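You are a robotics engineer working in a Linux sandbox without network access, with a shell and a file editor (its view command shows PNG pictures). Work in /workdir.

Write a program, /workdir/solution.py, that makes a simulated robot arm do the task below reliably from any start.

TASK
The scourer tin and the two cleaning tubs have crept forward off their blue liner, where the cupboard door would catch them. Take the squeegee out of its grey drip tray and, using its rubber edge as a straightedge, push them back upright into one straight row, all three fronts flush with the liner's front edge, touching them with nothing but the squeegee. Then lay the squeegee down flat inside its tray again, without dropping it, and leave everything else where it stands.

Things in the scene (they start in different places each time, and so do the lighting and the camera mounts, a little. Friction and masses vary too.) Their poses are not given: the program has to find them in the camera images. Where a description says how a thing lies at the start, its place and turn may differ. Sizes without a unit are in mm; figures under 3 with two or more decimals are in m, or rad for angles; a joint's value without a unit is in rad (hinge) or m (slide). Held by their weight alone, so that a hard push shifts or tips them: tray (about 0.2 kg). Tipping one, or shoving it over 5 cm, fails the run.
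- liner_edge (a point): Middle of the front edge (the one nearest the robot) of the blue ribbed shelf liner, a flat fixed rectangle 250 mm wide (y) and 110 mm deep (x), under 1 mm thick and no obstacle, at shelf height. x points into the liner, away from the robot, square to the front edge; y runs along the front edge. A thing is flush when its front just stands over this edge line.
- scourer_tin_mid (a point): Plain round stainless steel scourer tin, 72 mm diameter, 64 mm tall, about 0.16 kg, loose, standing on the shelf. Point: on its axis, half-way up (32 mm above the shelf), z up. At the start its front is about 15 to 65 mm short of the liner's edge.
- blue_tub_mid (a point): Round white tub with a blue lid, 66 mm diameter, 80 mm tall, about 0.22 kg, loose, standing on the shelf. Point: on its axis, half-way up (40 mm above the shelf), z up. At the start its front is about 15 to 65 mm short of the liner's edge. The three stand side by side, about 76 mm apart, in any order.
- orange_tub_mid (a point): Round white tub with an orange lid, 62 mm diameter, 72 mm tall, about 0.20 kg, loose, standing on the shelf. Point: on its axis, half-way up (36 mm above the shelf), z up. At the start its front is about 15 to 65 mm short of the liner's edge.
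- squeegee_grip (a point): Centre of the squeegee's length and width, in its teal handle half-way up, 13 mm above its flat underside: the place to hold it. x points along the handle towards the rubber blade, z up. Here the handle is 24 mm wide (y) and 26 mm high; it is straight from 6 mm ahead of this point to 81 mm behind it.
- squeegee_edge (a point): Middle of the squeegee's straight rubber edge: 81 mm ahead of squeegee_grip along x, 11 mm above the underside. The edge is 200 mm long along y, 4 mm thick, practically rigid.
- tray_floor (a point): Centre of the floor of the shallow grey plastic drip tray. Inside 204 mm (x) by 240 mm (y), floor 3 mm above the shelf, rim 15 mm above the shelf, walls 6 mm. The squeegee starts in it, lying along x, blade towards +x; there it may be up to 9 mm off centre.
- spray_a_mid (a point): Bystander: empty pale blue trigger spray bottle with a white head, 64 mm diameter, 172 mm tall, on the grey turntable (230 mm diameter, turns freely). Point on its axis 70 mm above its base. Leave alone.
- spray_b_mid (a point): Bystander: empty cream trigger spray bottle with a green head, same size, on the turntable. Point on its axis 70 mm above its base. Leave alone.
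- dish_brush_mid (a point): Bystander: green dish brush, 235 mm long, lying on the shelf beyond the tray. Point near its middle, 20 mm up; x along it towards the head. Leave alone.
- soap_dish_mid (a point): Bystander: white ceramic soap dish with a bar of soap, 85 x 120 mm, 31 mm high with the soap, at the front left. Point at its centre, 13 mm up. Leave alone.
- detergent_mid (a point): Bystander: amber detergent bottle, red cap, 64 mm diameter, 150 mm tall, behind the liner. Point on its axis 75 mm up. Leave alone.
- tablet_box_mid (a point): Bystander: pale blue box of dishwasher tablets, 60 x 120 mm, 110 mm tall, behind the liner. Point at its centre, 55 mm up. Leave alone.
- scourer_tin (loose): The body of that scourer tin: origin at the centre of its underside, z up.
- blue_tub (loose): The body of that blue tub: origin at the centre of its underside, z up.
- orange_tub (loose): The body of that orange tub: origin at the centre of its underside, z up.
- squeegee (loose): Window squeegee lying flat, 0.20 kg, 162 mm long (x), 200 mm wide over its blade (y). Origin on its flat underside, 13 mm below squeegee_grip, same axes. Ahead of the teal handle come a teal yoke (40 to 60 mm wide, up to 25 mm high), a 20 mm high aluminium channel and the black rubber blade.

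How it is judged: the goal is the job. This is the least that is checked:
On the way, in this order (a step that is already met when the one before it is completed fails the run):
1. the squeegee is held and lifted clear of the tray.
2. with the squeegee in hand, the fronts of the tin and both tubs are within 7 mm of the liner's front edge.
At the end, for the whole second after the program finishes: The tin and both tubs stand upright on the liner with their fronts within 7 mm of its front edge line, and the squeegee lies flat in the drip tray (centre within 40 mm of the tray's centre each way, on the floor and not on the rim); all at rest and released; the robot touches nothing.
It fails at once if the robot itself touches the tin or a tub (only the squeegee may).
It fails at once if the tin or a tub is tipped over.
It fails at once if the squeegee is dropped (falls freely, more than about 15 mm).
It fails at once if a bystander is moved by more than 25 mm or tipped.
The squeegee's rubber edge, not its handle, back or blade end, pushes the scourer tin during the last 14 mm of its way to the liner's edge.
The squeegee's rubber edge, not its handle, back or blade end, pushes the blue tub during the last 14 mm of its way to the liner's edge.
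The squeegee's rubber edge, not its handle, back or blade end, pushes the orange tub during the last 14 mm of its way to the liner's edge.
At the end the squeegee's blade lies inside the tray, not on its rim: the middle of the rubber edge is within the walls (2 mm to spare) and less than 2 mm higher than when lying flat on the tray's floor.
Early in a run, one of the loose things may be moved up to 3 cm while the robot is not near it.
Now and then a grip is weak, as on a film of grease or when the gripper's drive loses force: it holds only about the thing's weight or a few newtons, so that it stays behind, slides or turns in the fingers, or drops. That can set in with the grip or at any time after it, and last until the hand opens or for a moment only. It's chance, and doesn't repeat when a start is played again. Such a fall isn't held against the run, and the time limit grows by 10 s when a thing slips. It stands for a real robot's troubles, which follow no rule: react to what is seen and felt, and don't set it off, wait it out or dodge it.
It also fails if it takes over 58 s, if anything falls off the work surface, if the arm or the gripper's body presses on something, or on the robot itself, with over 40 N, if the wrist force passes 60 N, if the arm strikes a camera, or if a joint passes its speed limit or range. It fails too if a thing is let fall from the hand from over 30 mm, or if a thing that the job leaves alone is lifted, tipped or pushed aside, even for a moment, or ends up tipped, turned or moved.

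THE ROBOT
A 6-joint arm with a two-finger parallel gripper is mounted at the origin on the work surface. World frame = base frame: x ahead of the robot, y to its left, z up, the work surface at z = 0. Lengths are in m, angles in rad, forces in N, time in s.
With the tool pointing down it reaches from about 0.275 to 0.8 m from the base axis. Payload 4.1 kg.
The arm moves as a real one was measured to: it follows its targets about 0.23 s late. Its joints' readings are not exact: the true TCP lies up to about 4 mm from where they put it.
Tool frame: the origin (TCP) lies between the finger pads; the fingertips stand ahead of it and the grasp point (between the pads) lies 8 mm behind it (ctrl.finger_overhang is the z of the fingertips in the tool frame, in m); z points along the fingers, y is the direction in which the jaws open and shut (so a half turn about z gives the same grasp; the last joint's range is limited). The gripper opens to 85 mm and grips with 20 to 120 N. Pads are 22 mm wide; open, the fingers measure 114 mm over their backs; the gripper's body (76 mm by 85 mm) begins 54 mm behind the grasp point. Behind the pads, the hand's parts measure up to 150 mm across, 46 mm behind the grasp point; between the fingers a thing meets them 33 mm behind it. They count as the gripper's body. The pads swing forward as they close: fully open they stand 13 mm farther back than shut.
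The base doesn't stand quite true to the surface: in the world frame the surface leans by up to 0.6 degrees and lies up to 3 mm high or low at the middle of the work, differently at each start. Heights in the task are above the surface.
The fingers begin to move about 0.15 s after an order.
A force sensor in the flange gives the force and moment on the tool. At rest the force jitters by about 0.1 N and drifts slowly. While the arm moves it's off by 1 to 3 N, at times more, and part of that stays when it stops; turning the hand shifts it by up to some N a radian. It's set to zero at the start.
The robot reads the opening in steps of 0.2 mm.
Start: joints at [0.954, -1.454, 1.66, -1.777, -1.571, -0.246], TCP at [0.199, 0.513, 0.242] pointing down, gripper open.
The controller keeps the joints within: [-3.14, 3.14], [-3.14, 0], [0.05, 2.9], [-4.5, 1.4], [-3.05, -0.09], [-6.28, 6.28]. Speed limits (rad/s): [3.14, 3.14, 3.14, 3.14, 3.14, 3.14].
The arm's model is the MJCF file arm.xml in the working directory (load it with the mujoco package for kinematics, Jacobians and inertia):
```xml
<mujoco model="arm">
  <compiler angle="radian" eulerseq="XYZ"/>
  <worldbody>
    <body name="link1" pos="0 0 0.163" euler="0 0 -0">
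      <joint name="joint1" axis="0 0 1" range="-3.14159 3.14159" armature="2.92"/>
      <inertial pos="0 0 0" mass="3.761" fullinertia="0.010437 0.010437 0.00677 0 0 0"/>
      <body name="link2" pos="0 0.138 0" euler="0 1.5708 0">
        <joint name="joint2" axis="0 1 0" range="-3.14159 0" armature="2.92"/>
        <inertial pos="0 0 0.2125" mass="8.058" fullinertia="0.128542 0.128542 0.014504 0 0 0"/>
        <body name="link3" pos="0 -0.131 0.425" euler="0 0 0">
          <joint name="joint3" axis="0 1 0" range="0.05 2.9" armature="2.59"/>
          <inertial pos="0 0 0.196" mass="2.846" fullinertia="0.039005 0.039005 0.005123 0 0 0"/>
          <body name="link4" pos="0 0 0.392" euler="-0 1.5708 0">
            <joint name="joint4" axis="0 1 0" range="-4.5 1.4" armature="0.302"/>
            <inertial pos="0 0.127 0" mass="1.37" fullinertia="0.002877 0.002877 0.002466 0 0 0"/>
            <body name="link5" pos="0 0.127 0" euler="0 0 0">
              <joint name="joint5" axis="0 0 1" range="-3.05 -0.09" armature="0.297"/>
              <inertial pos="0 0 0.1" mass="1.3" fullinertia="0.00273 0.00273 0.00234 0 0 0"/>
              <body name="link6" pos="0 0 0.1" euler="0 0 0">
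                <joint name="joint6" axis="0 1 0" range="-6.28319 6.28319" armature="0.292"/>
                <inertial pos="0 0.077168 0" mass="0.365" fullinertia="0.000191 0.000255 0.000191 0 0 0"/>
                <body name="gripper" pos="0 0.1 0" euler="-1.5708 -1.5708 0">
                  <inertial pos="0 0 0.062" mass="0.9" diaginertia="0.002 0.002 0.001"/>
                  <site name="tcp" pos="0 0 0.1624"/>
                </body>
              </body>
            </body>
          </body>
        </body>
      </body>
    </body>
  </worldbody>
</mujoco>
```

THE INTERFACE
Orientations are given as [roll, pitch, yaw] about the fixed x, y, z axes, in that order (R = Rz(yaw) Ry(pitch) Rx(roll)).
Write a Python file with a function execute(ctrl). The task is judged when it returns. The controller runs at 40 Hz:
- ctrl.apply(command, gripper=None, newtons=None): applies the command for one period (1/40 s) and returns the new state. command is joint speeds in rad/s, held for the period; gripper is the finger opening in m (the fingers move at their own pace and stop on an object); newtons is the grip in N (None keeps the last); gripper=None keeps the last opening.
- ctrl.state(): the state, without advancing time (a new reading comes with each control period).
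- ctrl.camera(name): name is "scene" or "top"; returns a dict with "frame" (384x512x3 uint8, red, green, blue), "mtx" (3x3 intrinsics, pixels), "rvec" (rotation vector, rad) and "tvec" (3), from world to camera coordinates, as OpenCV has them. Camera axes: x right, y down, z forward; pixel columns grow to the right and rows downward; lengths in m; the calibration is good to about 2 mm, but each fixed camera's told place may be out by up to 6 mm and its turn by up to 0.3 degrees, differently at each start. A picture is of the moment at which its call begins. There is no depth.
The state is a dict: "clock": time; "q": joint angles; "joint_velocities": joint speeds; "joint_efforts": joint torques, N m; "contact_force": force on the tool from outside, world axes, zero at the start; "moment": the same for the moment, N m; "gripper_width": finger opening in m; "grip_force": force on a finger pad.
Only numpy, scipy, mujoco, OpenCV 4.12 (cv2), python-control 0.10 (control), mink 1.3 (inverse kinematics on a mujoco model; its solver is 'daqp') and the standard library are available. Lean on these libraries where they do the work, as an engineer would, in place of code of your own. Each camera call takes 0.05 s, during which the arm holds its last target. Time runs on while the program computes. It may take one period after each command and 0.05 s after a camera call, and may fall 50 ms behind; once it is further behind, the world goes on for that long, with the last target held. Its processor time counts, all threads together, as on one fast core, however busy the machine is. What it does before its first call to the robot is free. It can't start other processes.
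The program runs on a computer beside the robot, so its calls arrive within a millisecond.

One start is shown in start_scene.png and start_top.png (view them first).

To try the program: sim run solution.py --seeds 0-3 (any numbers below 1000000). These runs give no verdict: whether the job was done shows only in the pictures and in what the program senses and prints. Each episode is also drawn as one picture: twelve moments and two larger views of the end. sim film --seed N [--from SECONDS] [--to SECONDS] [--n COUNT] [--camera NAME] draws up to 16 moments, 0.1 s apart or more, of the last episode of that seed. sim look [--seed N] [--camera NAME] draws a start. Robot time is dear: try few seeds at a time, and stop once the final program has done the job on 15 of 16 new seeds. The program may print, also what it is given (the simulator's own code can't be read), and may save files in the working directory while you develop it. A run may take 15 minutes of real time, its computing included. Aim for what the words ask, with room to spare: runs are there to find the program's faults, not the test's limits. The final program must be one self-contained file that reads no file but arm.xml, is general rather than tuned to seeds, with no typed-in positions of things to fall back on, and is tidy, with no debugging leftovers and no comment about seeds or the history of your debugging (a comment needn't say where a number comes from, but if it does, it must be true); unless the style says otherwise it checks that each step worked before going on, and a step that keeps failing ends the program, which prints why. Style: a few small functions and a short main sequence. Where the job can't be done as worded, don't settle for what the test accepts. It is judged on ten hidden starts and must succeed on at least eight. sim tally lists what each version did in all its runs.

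View /workdir/start_scene.png

View /workdir/start_top.png

```bash
cd /workdir; ls -la; sim --help; sim run --help; sim film --help; sim look --help; nproc
```

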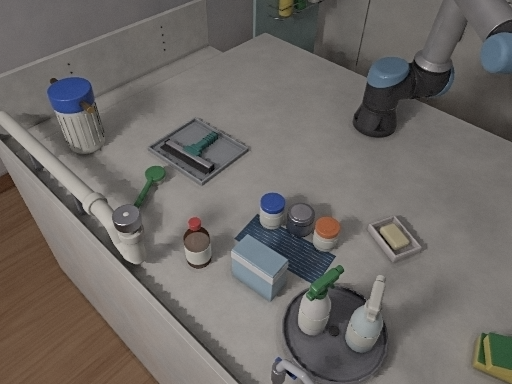

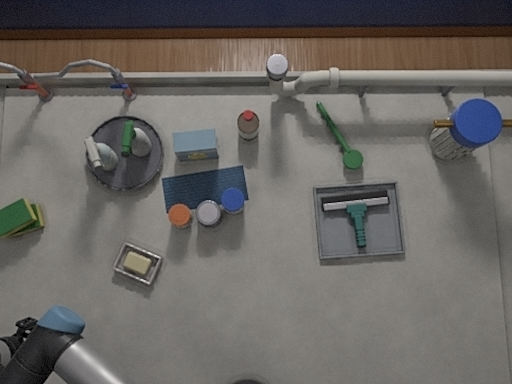

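```text
total 540
drwxr-xr-x  3 agent agent   4096 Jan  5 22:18 .
drwxr-xr-x 23 root  root    4096 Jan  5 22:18 ..
-rw-r--r--  1 agent agent   1908 Jan  1  1970 arm.xml
drwxr-xr-x  2 agent agent   4096 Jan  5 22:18 pics
-rw-r--r--  1 agent agent 266285 Jan  1  1970 start_scene.png
-rw-r--r--  1 agent agent 262554 Jan  1  1970 start_top.png
usage: sim [-h] {run,look,film,tally} ...

positional arguments:
  {run,look,film,tally}

options:
  -h, --help            show this help message and exit
usage: sim run [-h] [--seeds SEEDS] [--film] program

positional arguments:
  program

options:
  -h, --help     show this help message and exit
  --seeds SEEDS
  --film
usage: sim film [-h] [--seed SEED] [--from START] [--to STOP] [--n N]
                [--camera CAMERA]

options:
  -h, --help       show this help message and exit
  --seed SEED
  --from START
  --to STOP
  --n N
  --camera CAMERA
usage: sim look [-h] [--seed SEED] [--camera CAMERA]

options:
  -h, --help       show this help message and exit
  --seed SEED
  --camera CAMERA
4
```

```bash
cd /workdir; mkdir -p data; cat > cap.py <<'E'
import pickle, time, numpy as np
def execute(ctrl):
    d={n:[ctrl.camera(n) for _ in range(4)] for n in ("top","scene")}
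    d['state']=ctrl.state()
    fn='data/cap_%d.pkl'%int(abs(d['top'][0]['tvec']).sum()*1e7)
    pickle.dump(d,open(fn,'wb'))
    print(fn, ctrl.finger_overhang, [a for a in dir(ctrl) if a[0]!='_'])
    for n in ("top","scene"):
        c=d[n][0]; print(n,c['mtx'].round(1).tolist(),c['rvec'],c['tvec'])
    print(d['state'])
E
time sim run cap.py --seeds 0-11; ls data pics
```

```text
seed 0: ran (1.7 s)
  peaks (forces smoothed over 0.04 s; joint_speed as a share of its limit): {'wrist_N': 0.02, 'joint_speed': 0.0}
  printed:
    data/cap_19718361.pkl 0.011 ['Unreachable', 'apply', 'camera', 'finger_overhang', 'state']
    top [[485.8, 0.0, 254.9], [0.0, 485.8, 196.9], [0.0, 0.0, 1.0]] [ 2.11754751 -2.13391655  0.18724681] [-0.01509935  0.60785058  1.34888623]
    scene [[427.4, 0.0, 247.6], [0.0, 427.4, 191.5], [0.0, 0.0, 1.0]] [ 1.06859954  2.47265178 -0.92590501] [ 0.40169133 -0.26749225  1.52117296]
    {'clock': 0.4, 'q': array([ 0.953904, -1.4535  ,  1.659996, -1.777296, -1.5708  , -0.246108]), 'joint_velocities': array([-0.00038043,  0.00086353,  0.00067725, -0.00038791, -0.00048184,
            0.00195646]), 'joint_efforts': array([-1.65557496e-02, -2.82253663e+01, -2.26268061e+01, -2.50318578e+00,
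           -1.65850737e-02, -9.36807317e-03]), 'contact_force': array([0.10474088, 0.14792358, 0.09777707]), 'moment': array([-0.0040572 ,  0.00416365, -0.0015473 ]), 'grip_force': 0.0, 'gripper_width': 0.085344}
seed 1: ran (1.7 s)
  peaks (forces smoothed over 0.04 s; joint_speed as a share of its limit): {'wrist_N': 0.02, 'joint_speed': 0.0}
  printed:
    data/cap_19833794.pkl 0.011 ['Unreachable', 'apply', 'camera', 'finger_overhang', 'state']
    top [[485.8, 0.0, 254.9], [0.0, 485.8, 196.9], [0.0, 0.0, 1.0]] [ 2.10523861 -2.14839339  0.18711532] [0.00881148 0.60393579 1.37063218]
    scene [[427.4, 0.0, 247.6], [0.0, 427.4, 191.5], [0.0, 0.0, 1.0]] [ 1.09965365  2.43834119 -0.93467507] [ 0.38410593 -0.28499923  1.49470549]
    {'clock': 0.4, 'q': array([ 0.953904, -1.4535  ,  1.659996, -1.777296, -1.5708  , -0.246096]), 'joint_velocities': array([ 1.22176213e-03,  1.43792558e-03, -7.99884819e-05, -1.69388809e-04,
           -2.60452402e-05,  1.17052226e-04]), 'joint_efforts': array([-2.71115726e-01, -2.78456763e+01, -2.26779640e+01, -2.52593306e+00,
           -1.11192595e-02, -1.80023512e-03]), 'contact_force': array([ 0.26870323,  0.04125872, -0.07241891]), 'moment': array([ 0.0009847 , -0.0010052 ,  0.00133391]), 'grip_force': 0.0, 'gripper_width': 0.085344}
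seed 2: ran (1.7 s)
  peaks (forces smoothed over 0.04 s; joint_speed as a share of its limit): {'wrist_N': 0.02, 'joint_speed': 0.0}
  printed:
    data/cap_20075809.pkl 0.011 ['Unreachable', 'apply', 'camera', 'finger_overhang', 'state']
    top [[485.8, 0.0, 254.9], [0.0, 485.8, 196.9], [0.0, 0.0, 1.0]] [ 2.14806726 -2.11417837  0.21402134] [-0.0278476   0.61048673  1.36924664]
    scene [[427.4, 0.0, 247.6], [0.0, 427.4, 191.5], [0.0, 0.0, 1.0]] [ 1.09484698  2.46575634 -0.95443307] [ 0.42031741 -0.28269269  1.51879724]
    {'clock': 0.4, 'q': array([ 0.953904, -1.4535  ,  1.659996, -1.777296, -1.5708  , -0.246108]), 'joint_velocities': array([ 2.72441720e-04, -4.28517024e-04,  1.59260984e-03, -7.18343050e-04,
            2.05357197e-03, -1.03487062e-05]), 'joint_efforts': array([ 3.07400014e-02, -2.83079181e+01, -2.26102447e+01, -2.50270440e+00,
           -5.70795629e-03, -2.09298366e-03]), 'contact_force': array([ 0.24685715, -0.14844675,  0.11705156]), 'moment': array([-0.0016984 ,  0.0017742 , -0.00539476]), 'grip_force': 0.0, 'gripper_width': 0.085344}
seed 3: ran (1.7 s)
  peaks (forces smoothed over 0.04 s; joint_speed as a share of its limit): {'wrist_N': 0.03, 'joint_speed': 0.0}
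  printed:
    data/cap_19716152.pkl 0.011 ['Unreachable', 'apply', 'camera', 'finger_overhang', 'state']
    top [[485.8, 0.0, 254.9], [0.0, 485.8, 196.9], [0.0, 0.0, 1.0]] [ 2.15384602 -2.10566719  0.16940086] [-0.00755906  0.58708435  1.37697186]
    scene [[427.4, 0.0, 247.6], [0.0, 427.4, 191.5], [0.0, 0.0, 1.0]] [ 1.09924345  2.47081931 -0.94132756] [ 0.41910708 -0.28604029  1.50920787]
    {'clock': 0.4, 'q': array([ 0.953904, -1.4535  ,  1.659996, -1.777296, -1.5708  , -0.246096]), 'joint_velocities': array([-0.00067618,  0.00123769, -0.00066252,  0.00022382, -0.00243372,
            0.00196298]), 'joint_efforts': array([ 2.94196699e-01, -2.83702199e+01, -2.26031802e+01, -2.49658747e+00,
            1.24126404e-02,  1.42548313e-02]), 'contact_force': array([-0.0491822 , -0.19471243,  0.01790241]), 'moment': array([-0.00482323,  0.00625638,  0.00507594]), 'grip_force': 0.0, 'gripper_width': 0.085344}
seed 4: ran (1.7 s)
  peaks (forces smoothed over 0.04 s; joint_speed as a share of its limit): {'wrist_N': 0.02, 'joint_speed': 0.0}
  printed:
    data/cap_19893369.pkl 0.011 ['Unreachable', 'apply', 'camera', 'finger_overhang', 'state']
    top [[485.8, 0.0, 254.9], [0.0, 485.8, 196.9], [0.0, 0.0, 1.0]] [ 2.1332281  -2.11003452  0.18270944] [-0.00702534  0.60745346  1.37485818]
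    scene [[427.4, 0.0, 247.6], [0.0, 427.4, 191.5], [0.0, 0.0, 1.0]] [ 1.10561686  2.42805228 -0.96481405] [ 0.372271   -0.26648072  1.5405846 ]
    {'clock': 0.4, 'q': array([ 0.953904, -1.4535  ,  1.659996, -1.777296, -1.5708  , -0.246096]), 'joint_velocities': array([-1.77383075e-04, -1.10331142e-03, -2.50398727e-04, -2.22310029e-03,
            3.74469236e-04,  8.84402858e-05]), 'joint_efforts': array([-1.98677851e-01, -2.78595199e+01, -2.26914855e+01, -2.51512602e+00,
           -4.64639385e-03, -6.70805462e-03]), 'contact_force': array([ 0.03877963, -0.09763908,  0.12303058]), 'moment': array([ 0.00552571, -0.00177248, -0.00438942]), 'grip_force': 0.0, 'gripper_width': 0.085344}
seed 5: ran (1.7 s)
  peaks (forces smoothed over 0.04 s; joint_speed as a share of its limit): {'wrist_N': 0.02, 'joint_speed': 0.0}
  printed:
    data/cap_19653942.pkl 0.011 ['Unreachable', 'apply', 'camera', 'finger_overhang', 'state']
    top [[485.8, 0.0, 254.9], [0.0, 485.8, 196.9], [0.0, 0.0, 1.0]] [ 2.11532751 -2.14864519  0.19477905] [-0.00730784  0.5973806   1.36070579]
    scene [[427.4, 0.0, 247.6], [0.0, 427.4, 191.5], [0.0, 0.0, 1.0]] [ 1.03256343  2.48277594 -0.93052265] [ 0.43561121 -0.25566672  1.50345661]
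    {'clock': 0.4, 'q': array([ 0.953904, -1.4535  ,  1.659996, -1.777296, -1.5708  , -0.246108]), 'joint_velocities': array([-1.31158916e-03,  2.60834691e-05, -9.65997509e-05,  6.76721313e-04,
           -8.30030250e-04, -1.53401181e-03]), 'joint_efforts': array([-4.32715038e-02, -2.83157443e+01, -2.25996418e+01, -2.50324497e+00,
           -1.02122783e-02, -7.46769945e-03]), 'contact_force': array([ 0.13409605,  0.01012836, -0.02291643]), 'moment': array([-0.00179107, -0.00687881, -0.00229505]), 'grip_force': 0.0, 'gripper_width': 0.085344}
seed 6: ran (1.7 s)
  peaks (forces smoothed over 0.04 s; joint_speed as a share of its limit): {'wrist_N': 0.02, 'joint_speed': 0.0}
  printed:
    data/cap_20136958.pkl 0.011 ['Unreachable', 'apply', 'camera', 'finger_overhang', 'state']
    top [[485.8, 0.0, 254.9], [0.0, 485.8, 196.9], [0.0, 0.0, 1.0]] [ 2.15252533 -2.1251416   0.17194616] [-0.030114    0.61194332  1.37163857]
    scene [[427.4, 0.0, 247.6], [0.0, 427.4, 191.5], [0.0, 0.0, 1.0]] [ 1.08862208  2.4593749  -0.93123843] [ 0.39544031 -0.27875858  1.51777832]
    {'clock': 0.4, 'q': array([ 0.953904, -1.4535  ,  1.659996, -1.777296, -1.5708  , -0.246108]), 'joint_velocities': array([-0.00030592, -0.00089904, -0.00196121,  0.00123883, -0.00071765,
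            0.00065122]), 'joint_efforts': array([-2.36363851e-01, -2.79421665e+01, -2.26687634e+01, -2.52704819e+00,
           -1.54806491e-02, -3.56841914e-03]), 'contact_force': array([0.24135043, 0.07889257, 0.06182894]), 'moment': array([-0.00957121,  0.00823814,  0.00186035]), 'grip_force': 0.0, 'gripper_width': 0.085344}
seed 7: ran (1.7 s)
  peaks (forces smoothed over 0.04 s; joint_speed as a share of its limit): {'wrist_N': 0.02, 'joint_speed': 0.0}
  printed:
    data/cap_19620085.pkl 0.011 ['Unreachable', 'apply', 'camera', 'finger_overhang', 'state']
    top [[485.8, 0.0, 254.9], [0.0, 485.8, 196.9], [0.0, 0.0, 1.0]] [ 2.13897473 -2.08016428  0.18671414] [-0.01252991  0.60250405  1.34697456]
    scene [[427.4, 0.0, 247.6], [0.0, 427.4, 191.5], [0.0, 0.0, 1.0]] [ 1.1009311   2.4647861  -0.95098121] [ 0.41519443 -0.27446342  1.47892119]
    {'clock': 0.4, 'q': array([ 0.953904, -1.4535  ,  1.659996, -1.777308, -1.5708  , -0.246096]), 'joint_velocities': array([ 0.00055979,  0.00118437, -0.00030386, -0.00113755, -0.00055653,
            0.00035294]), 'joint_efforts': array([ 1.20510447e-01, -2.84102656e+01, -2.25979483e+01, -2.49430978e+00,
           -4.94915943e-04,  1.05951451e-02]), 'contact_force': array([ 0.17359294, -0.09733662, -0.17391954]), 'moment': array([ 0.00175622, -0.00311593, -0.00832431]), 'grip_force': 0.0, 'gripper_width': 0.085344}
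seed 8: ran (1.7 s)
  peaks (forces smoothed over 0.04 s; joint_speed as a share of its limit): {'wrist_N': 0.03, 'joint_speed': 0.0}
  printed:
    data/cap_20172108.pkl 0.011 ['Unreachable', 'apply', 'camera', 'finger_overhang', 'state']
    top [[485.8, 0.0, 254.9], [0.0, 485.8, 196.9], [0.0, 0.0, 1.0]] [ 2.17409368 -2.12064885  0.20030701] [-0.04169012  0.60541031  1.37011043]
    scene [[427.4, 0.0, 247.6], [0.0, 427.4, 191.5], [0.0, 0.0, 1.0]] [ 1.10672963  2.40929165 -1.00158495] [ 0.40115714 -0.24751353  1.5253875 ]
    {'clock': 0.4, 'q': array([ 0.953904, -1.4535  ,  1.660008, -1.777296, -1.5708  , -0.246096]), 'joint_velocities': array([-0.00020949, -0.00051084, -0.00238526,  0.00236899, -0.00078238,
            0.00203802]), 'joint_efforts': array([-1.13364679e-01, -2.79489380e+01, -2.26734816e+01, -2.50678528e+00,
           -8.80138784e-03,  3.11671835e-03]), 'contact_force': array([ 0.10903854,  0.33466728, -0.22506266]), 'moment': array([-0.00231835,  0.00125908,  0.01214229]), 'grip_force': 0.0, 'gripper_width': 0.085344}
seed 9: ran (1.7 s)
  peaks (forces smoothed over 0.04 s; joint_speed as a share of its limit): {'wrist_N': 0.02, 'joint_speed': 0.0}
  printed:
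    data/cap_19911351.pkl 0.011 ['Unreachable', 'apply', 'camera', 'finger_overhang', 'state']
    top [[485.8, 0.0, 254.9], [0.0, 485.8, 196.9], [0.0, 0.0, 1.0]] [ 2.10099055 -2.15742847  0.19857346] [0.00407632 0.61570935 1.37134948]
    scene [[427.4, 0.0, 247.6], [0.0, 427.4, 191.5], [0.0, 0.0, 1.0]] [ 1.05618888  2.45883615 -0.96703096] [ 0.41475336 -0.26373856  1.50981605]
    {'clock': 0.4, 'q': array([ 0.953904, -1.4535  ,  1.659996, -1.777296, -1.5708  , -0.246108]), 'joint_velocities': array([-0.00257089, -0.00137093, -0.00141699,  0.00129757,  0.00023308,
            0.00190296]), 'joint_efforts': array([-2.12478483e-01, -2.77824254e+01, -2.26908207e+01, -2.51791116e+00,
           -1.02955056e-02, -6.95424815e-03]), 'contact_force': array([-0.26198576, -0.28696535,  0.08726098]), 'moment': array([ 0.00183812, -0.00227033, -0.00324808]), 'grip_force': 0.0, 'gripper_width': 0.085344}
seed 10: ran (1.7 s)
  peaks (forces smoothed over 0.04 s; joint_speed as a share of its limit): {'wrist_N': 0.02, 'joint_speed': 0.0}
  printed:
    data/cap_20220251.pkl 0.011 ['Unreachable', 'apply', 'camera', 'finger_overhang', 'state']
    top [[485.8, 0.0, 254.9], [0.0, 485.8, 196.9], [0.0, 0.0, 1.0]] [ 2.17646818 -2.12385302  0.15354013] [-0.03683703  0.58601055  1.39917753]
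    scene [[427.4, 0.0, 247.6], [0.0, 427.4, 191.5], [0.0, 0.0, 1.0]] [ 1.05875419  2.48600266 -0.93020199] [ 0.42324854 -0.29175818  1.50671743]
    {'clock': 0.4, 'q': array([ 0.953904, -1.4535  ,  1.660008, -1.777296, -1.5708  , -0.246096]), 'joint_velocities': array([ 0.00049379, -0.0004361 , -0.00051278,  0.00032202,  0.0003002 ,
           -0.00167815]), 'joint_efforts': array([-2.55063329e-01, -2.80158357e+01, -2.26599993e+01, -2.50440982e+00,
           -7.37284847e-03, -1.71726623e-03]), 'contact_force': array([-0.03757379,  0.05648341, -0.21762337]), 'moment': array([ 0.00106956, -0.0057156 ,  0.01373622]), 'grip_force': 0.0, 'gripper_width': 0.085344}
seed 11: ran (1.7 s)
  peaks (forces smoothed over 0.04 s; joint_speed as a share of its limit): {'wrist_N': 0.02, 'joint_speed': 0.0}
  printed:
    data/cap_19817073.pkl 0.011 ['Unreachable', 'apply', 'camera', 'finger_overhang', 'state']
    top [[485.8, 0.0, 254.9], [0.0, 485.8, 196.9], [0.0, 0.0, 1.0]] [ 2.11469369 -2.12895759  0.18506578] [0.00659097 0.60031187 1.37480448]
    scene [[427.4, 0.0, 247.6], [0.0, 427.4, 191.5], [0.0, 0.0, 1.0]] [ 1.06328121  2.47033767 -0.96225824] [ 0.40169415 -0.26165486  1.50968626]
    {'clock': 0.4, 'q': array([ 0.953892, -1.4535  ,  1.659996, -1.777296, -1.5708  , -0.246096]), 'joint_velocities': array([-0.00227213,  0.00010742,  0.00213953, -0.00104219,  0.00067088,
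            0.00013407]), 'joint_efforts': array([ 1.17140892e-01, -2.80339226e+01, -2.26613405e+01, -2.51925394e+00,
            1.84444032e-02,  1.35972313e-02]), 'contact_force': array([ 0.1454218 , -0.24709962,  0.23757519]), 'moment': array([ 0.00379842, -0.00200732, -0.00509683]), 'grip_force': 0.0, 'gripper_width': 0.085344}
12 run
data:
cap_19620085.pkl
cap_19653942.pkl
cap_19716152.pkl
cap_19718361.pkl
cap_19817073.pkl
cap_19833794.pkl
cap_19893369.pkl
cap_19911351.pkl
cap_20075809.pkl
cap_20136958.pkl
cap_20172108.pkl
cap_20220251.pkl

pics:

real	0m14.244s
user	0m0.025s
sys	0m0.010s
```

```bash
cd /workdir; i=0; for n in 19718361 19833794 20075809 19716152 19893369 19653942 20136958 19620085 20172108 19911351 20220251 19817073; do mv data/cap_$n.pkl data/s$i.pkl; i=$((i+1)); done
cat > v.py <<'E'
import pickle,cv2,numpy as np
D=[pickle.load(open(f'data/s{i}.pkl','rb')) for i in range(12)]
def grid(ims,n): return np.vstack([np.hstack(ims[i:i+n]) for i in range(0,len(ims),n)])
cv2.imwrite('a.png',grid([d['top'][0]['frame'][60:330,60:460] for d in D],4)[...,::-1])
cv2.imwrite('b.png',grid([d['scene'][0]['frame'][70:340,70:470] for d in D],4)[...,::-1])
d=D[0]
up=lambda im:cv2.resize(im,None,fx=6,fy=6,interpolation=cv2.INTER_NEAREST)
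t=d['top'][0]['frame'];s=d['scene'][0]['frame']
cv2.imwrite('c.png',grid([up(t[150:250,145:265]),up(t[170:270,300:420]),up(s[185:285,225:345]),up(s[100:200,140:260])],2)[...,::-1])
for n in('top','scene'):
  c=d[n][0];R=cv2.Rodrigues(c['rvec'])[0];print(-R.T@c['tvec'], np.std(d[n][0]['frame'].astype(float)-d[n][1]['frame']))
E
python v.py
```

View /workdir/a.png

View /workdir/b.png

View /workdir/c.png

```text
[ 0.3571383  -0.02409848  1.43564476] 2.828585329704692
[1.16404996 0.51991601 0.95997408] 2.2604908069730874
```

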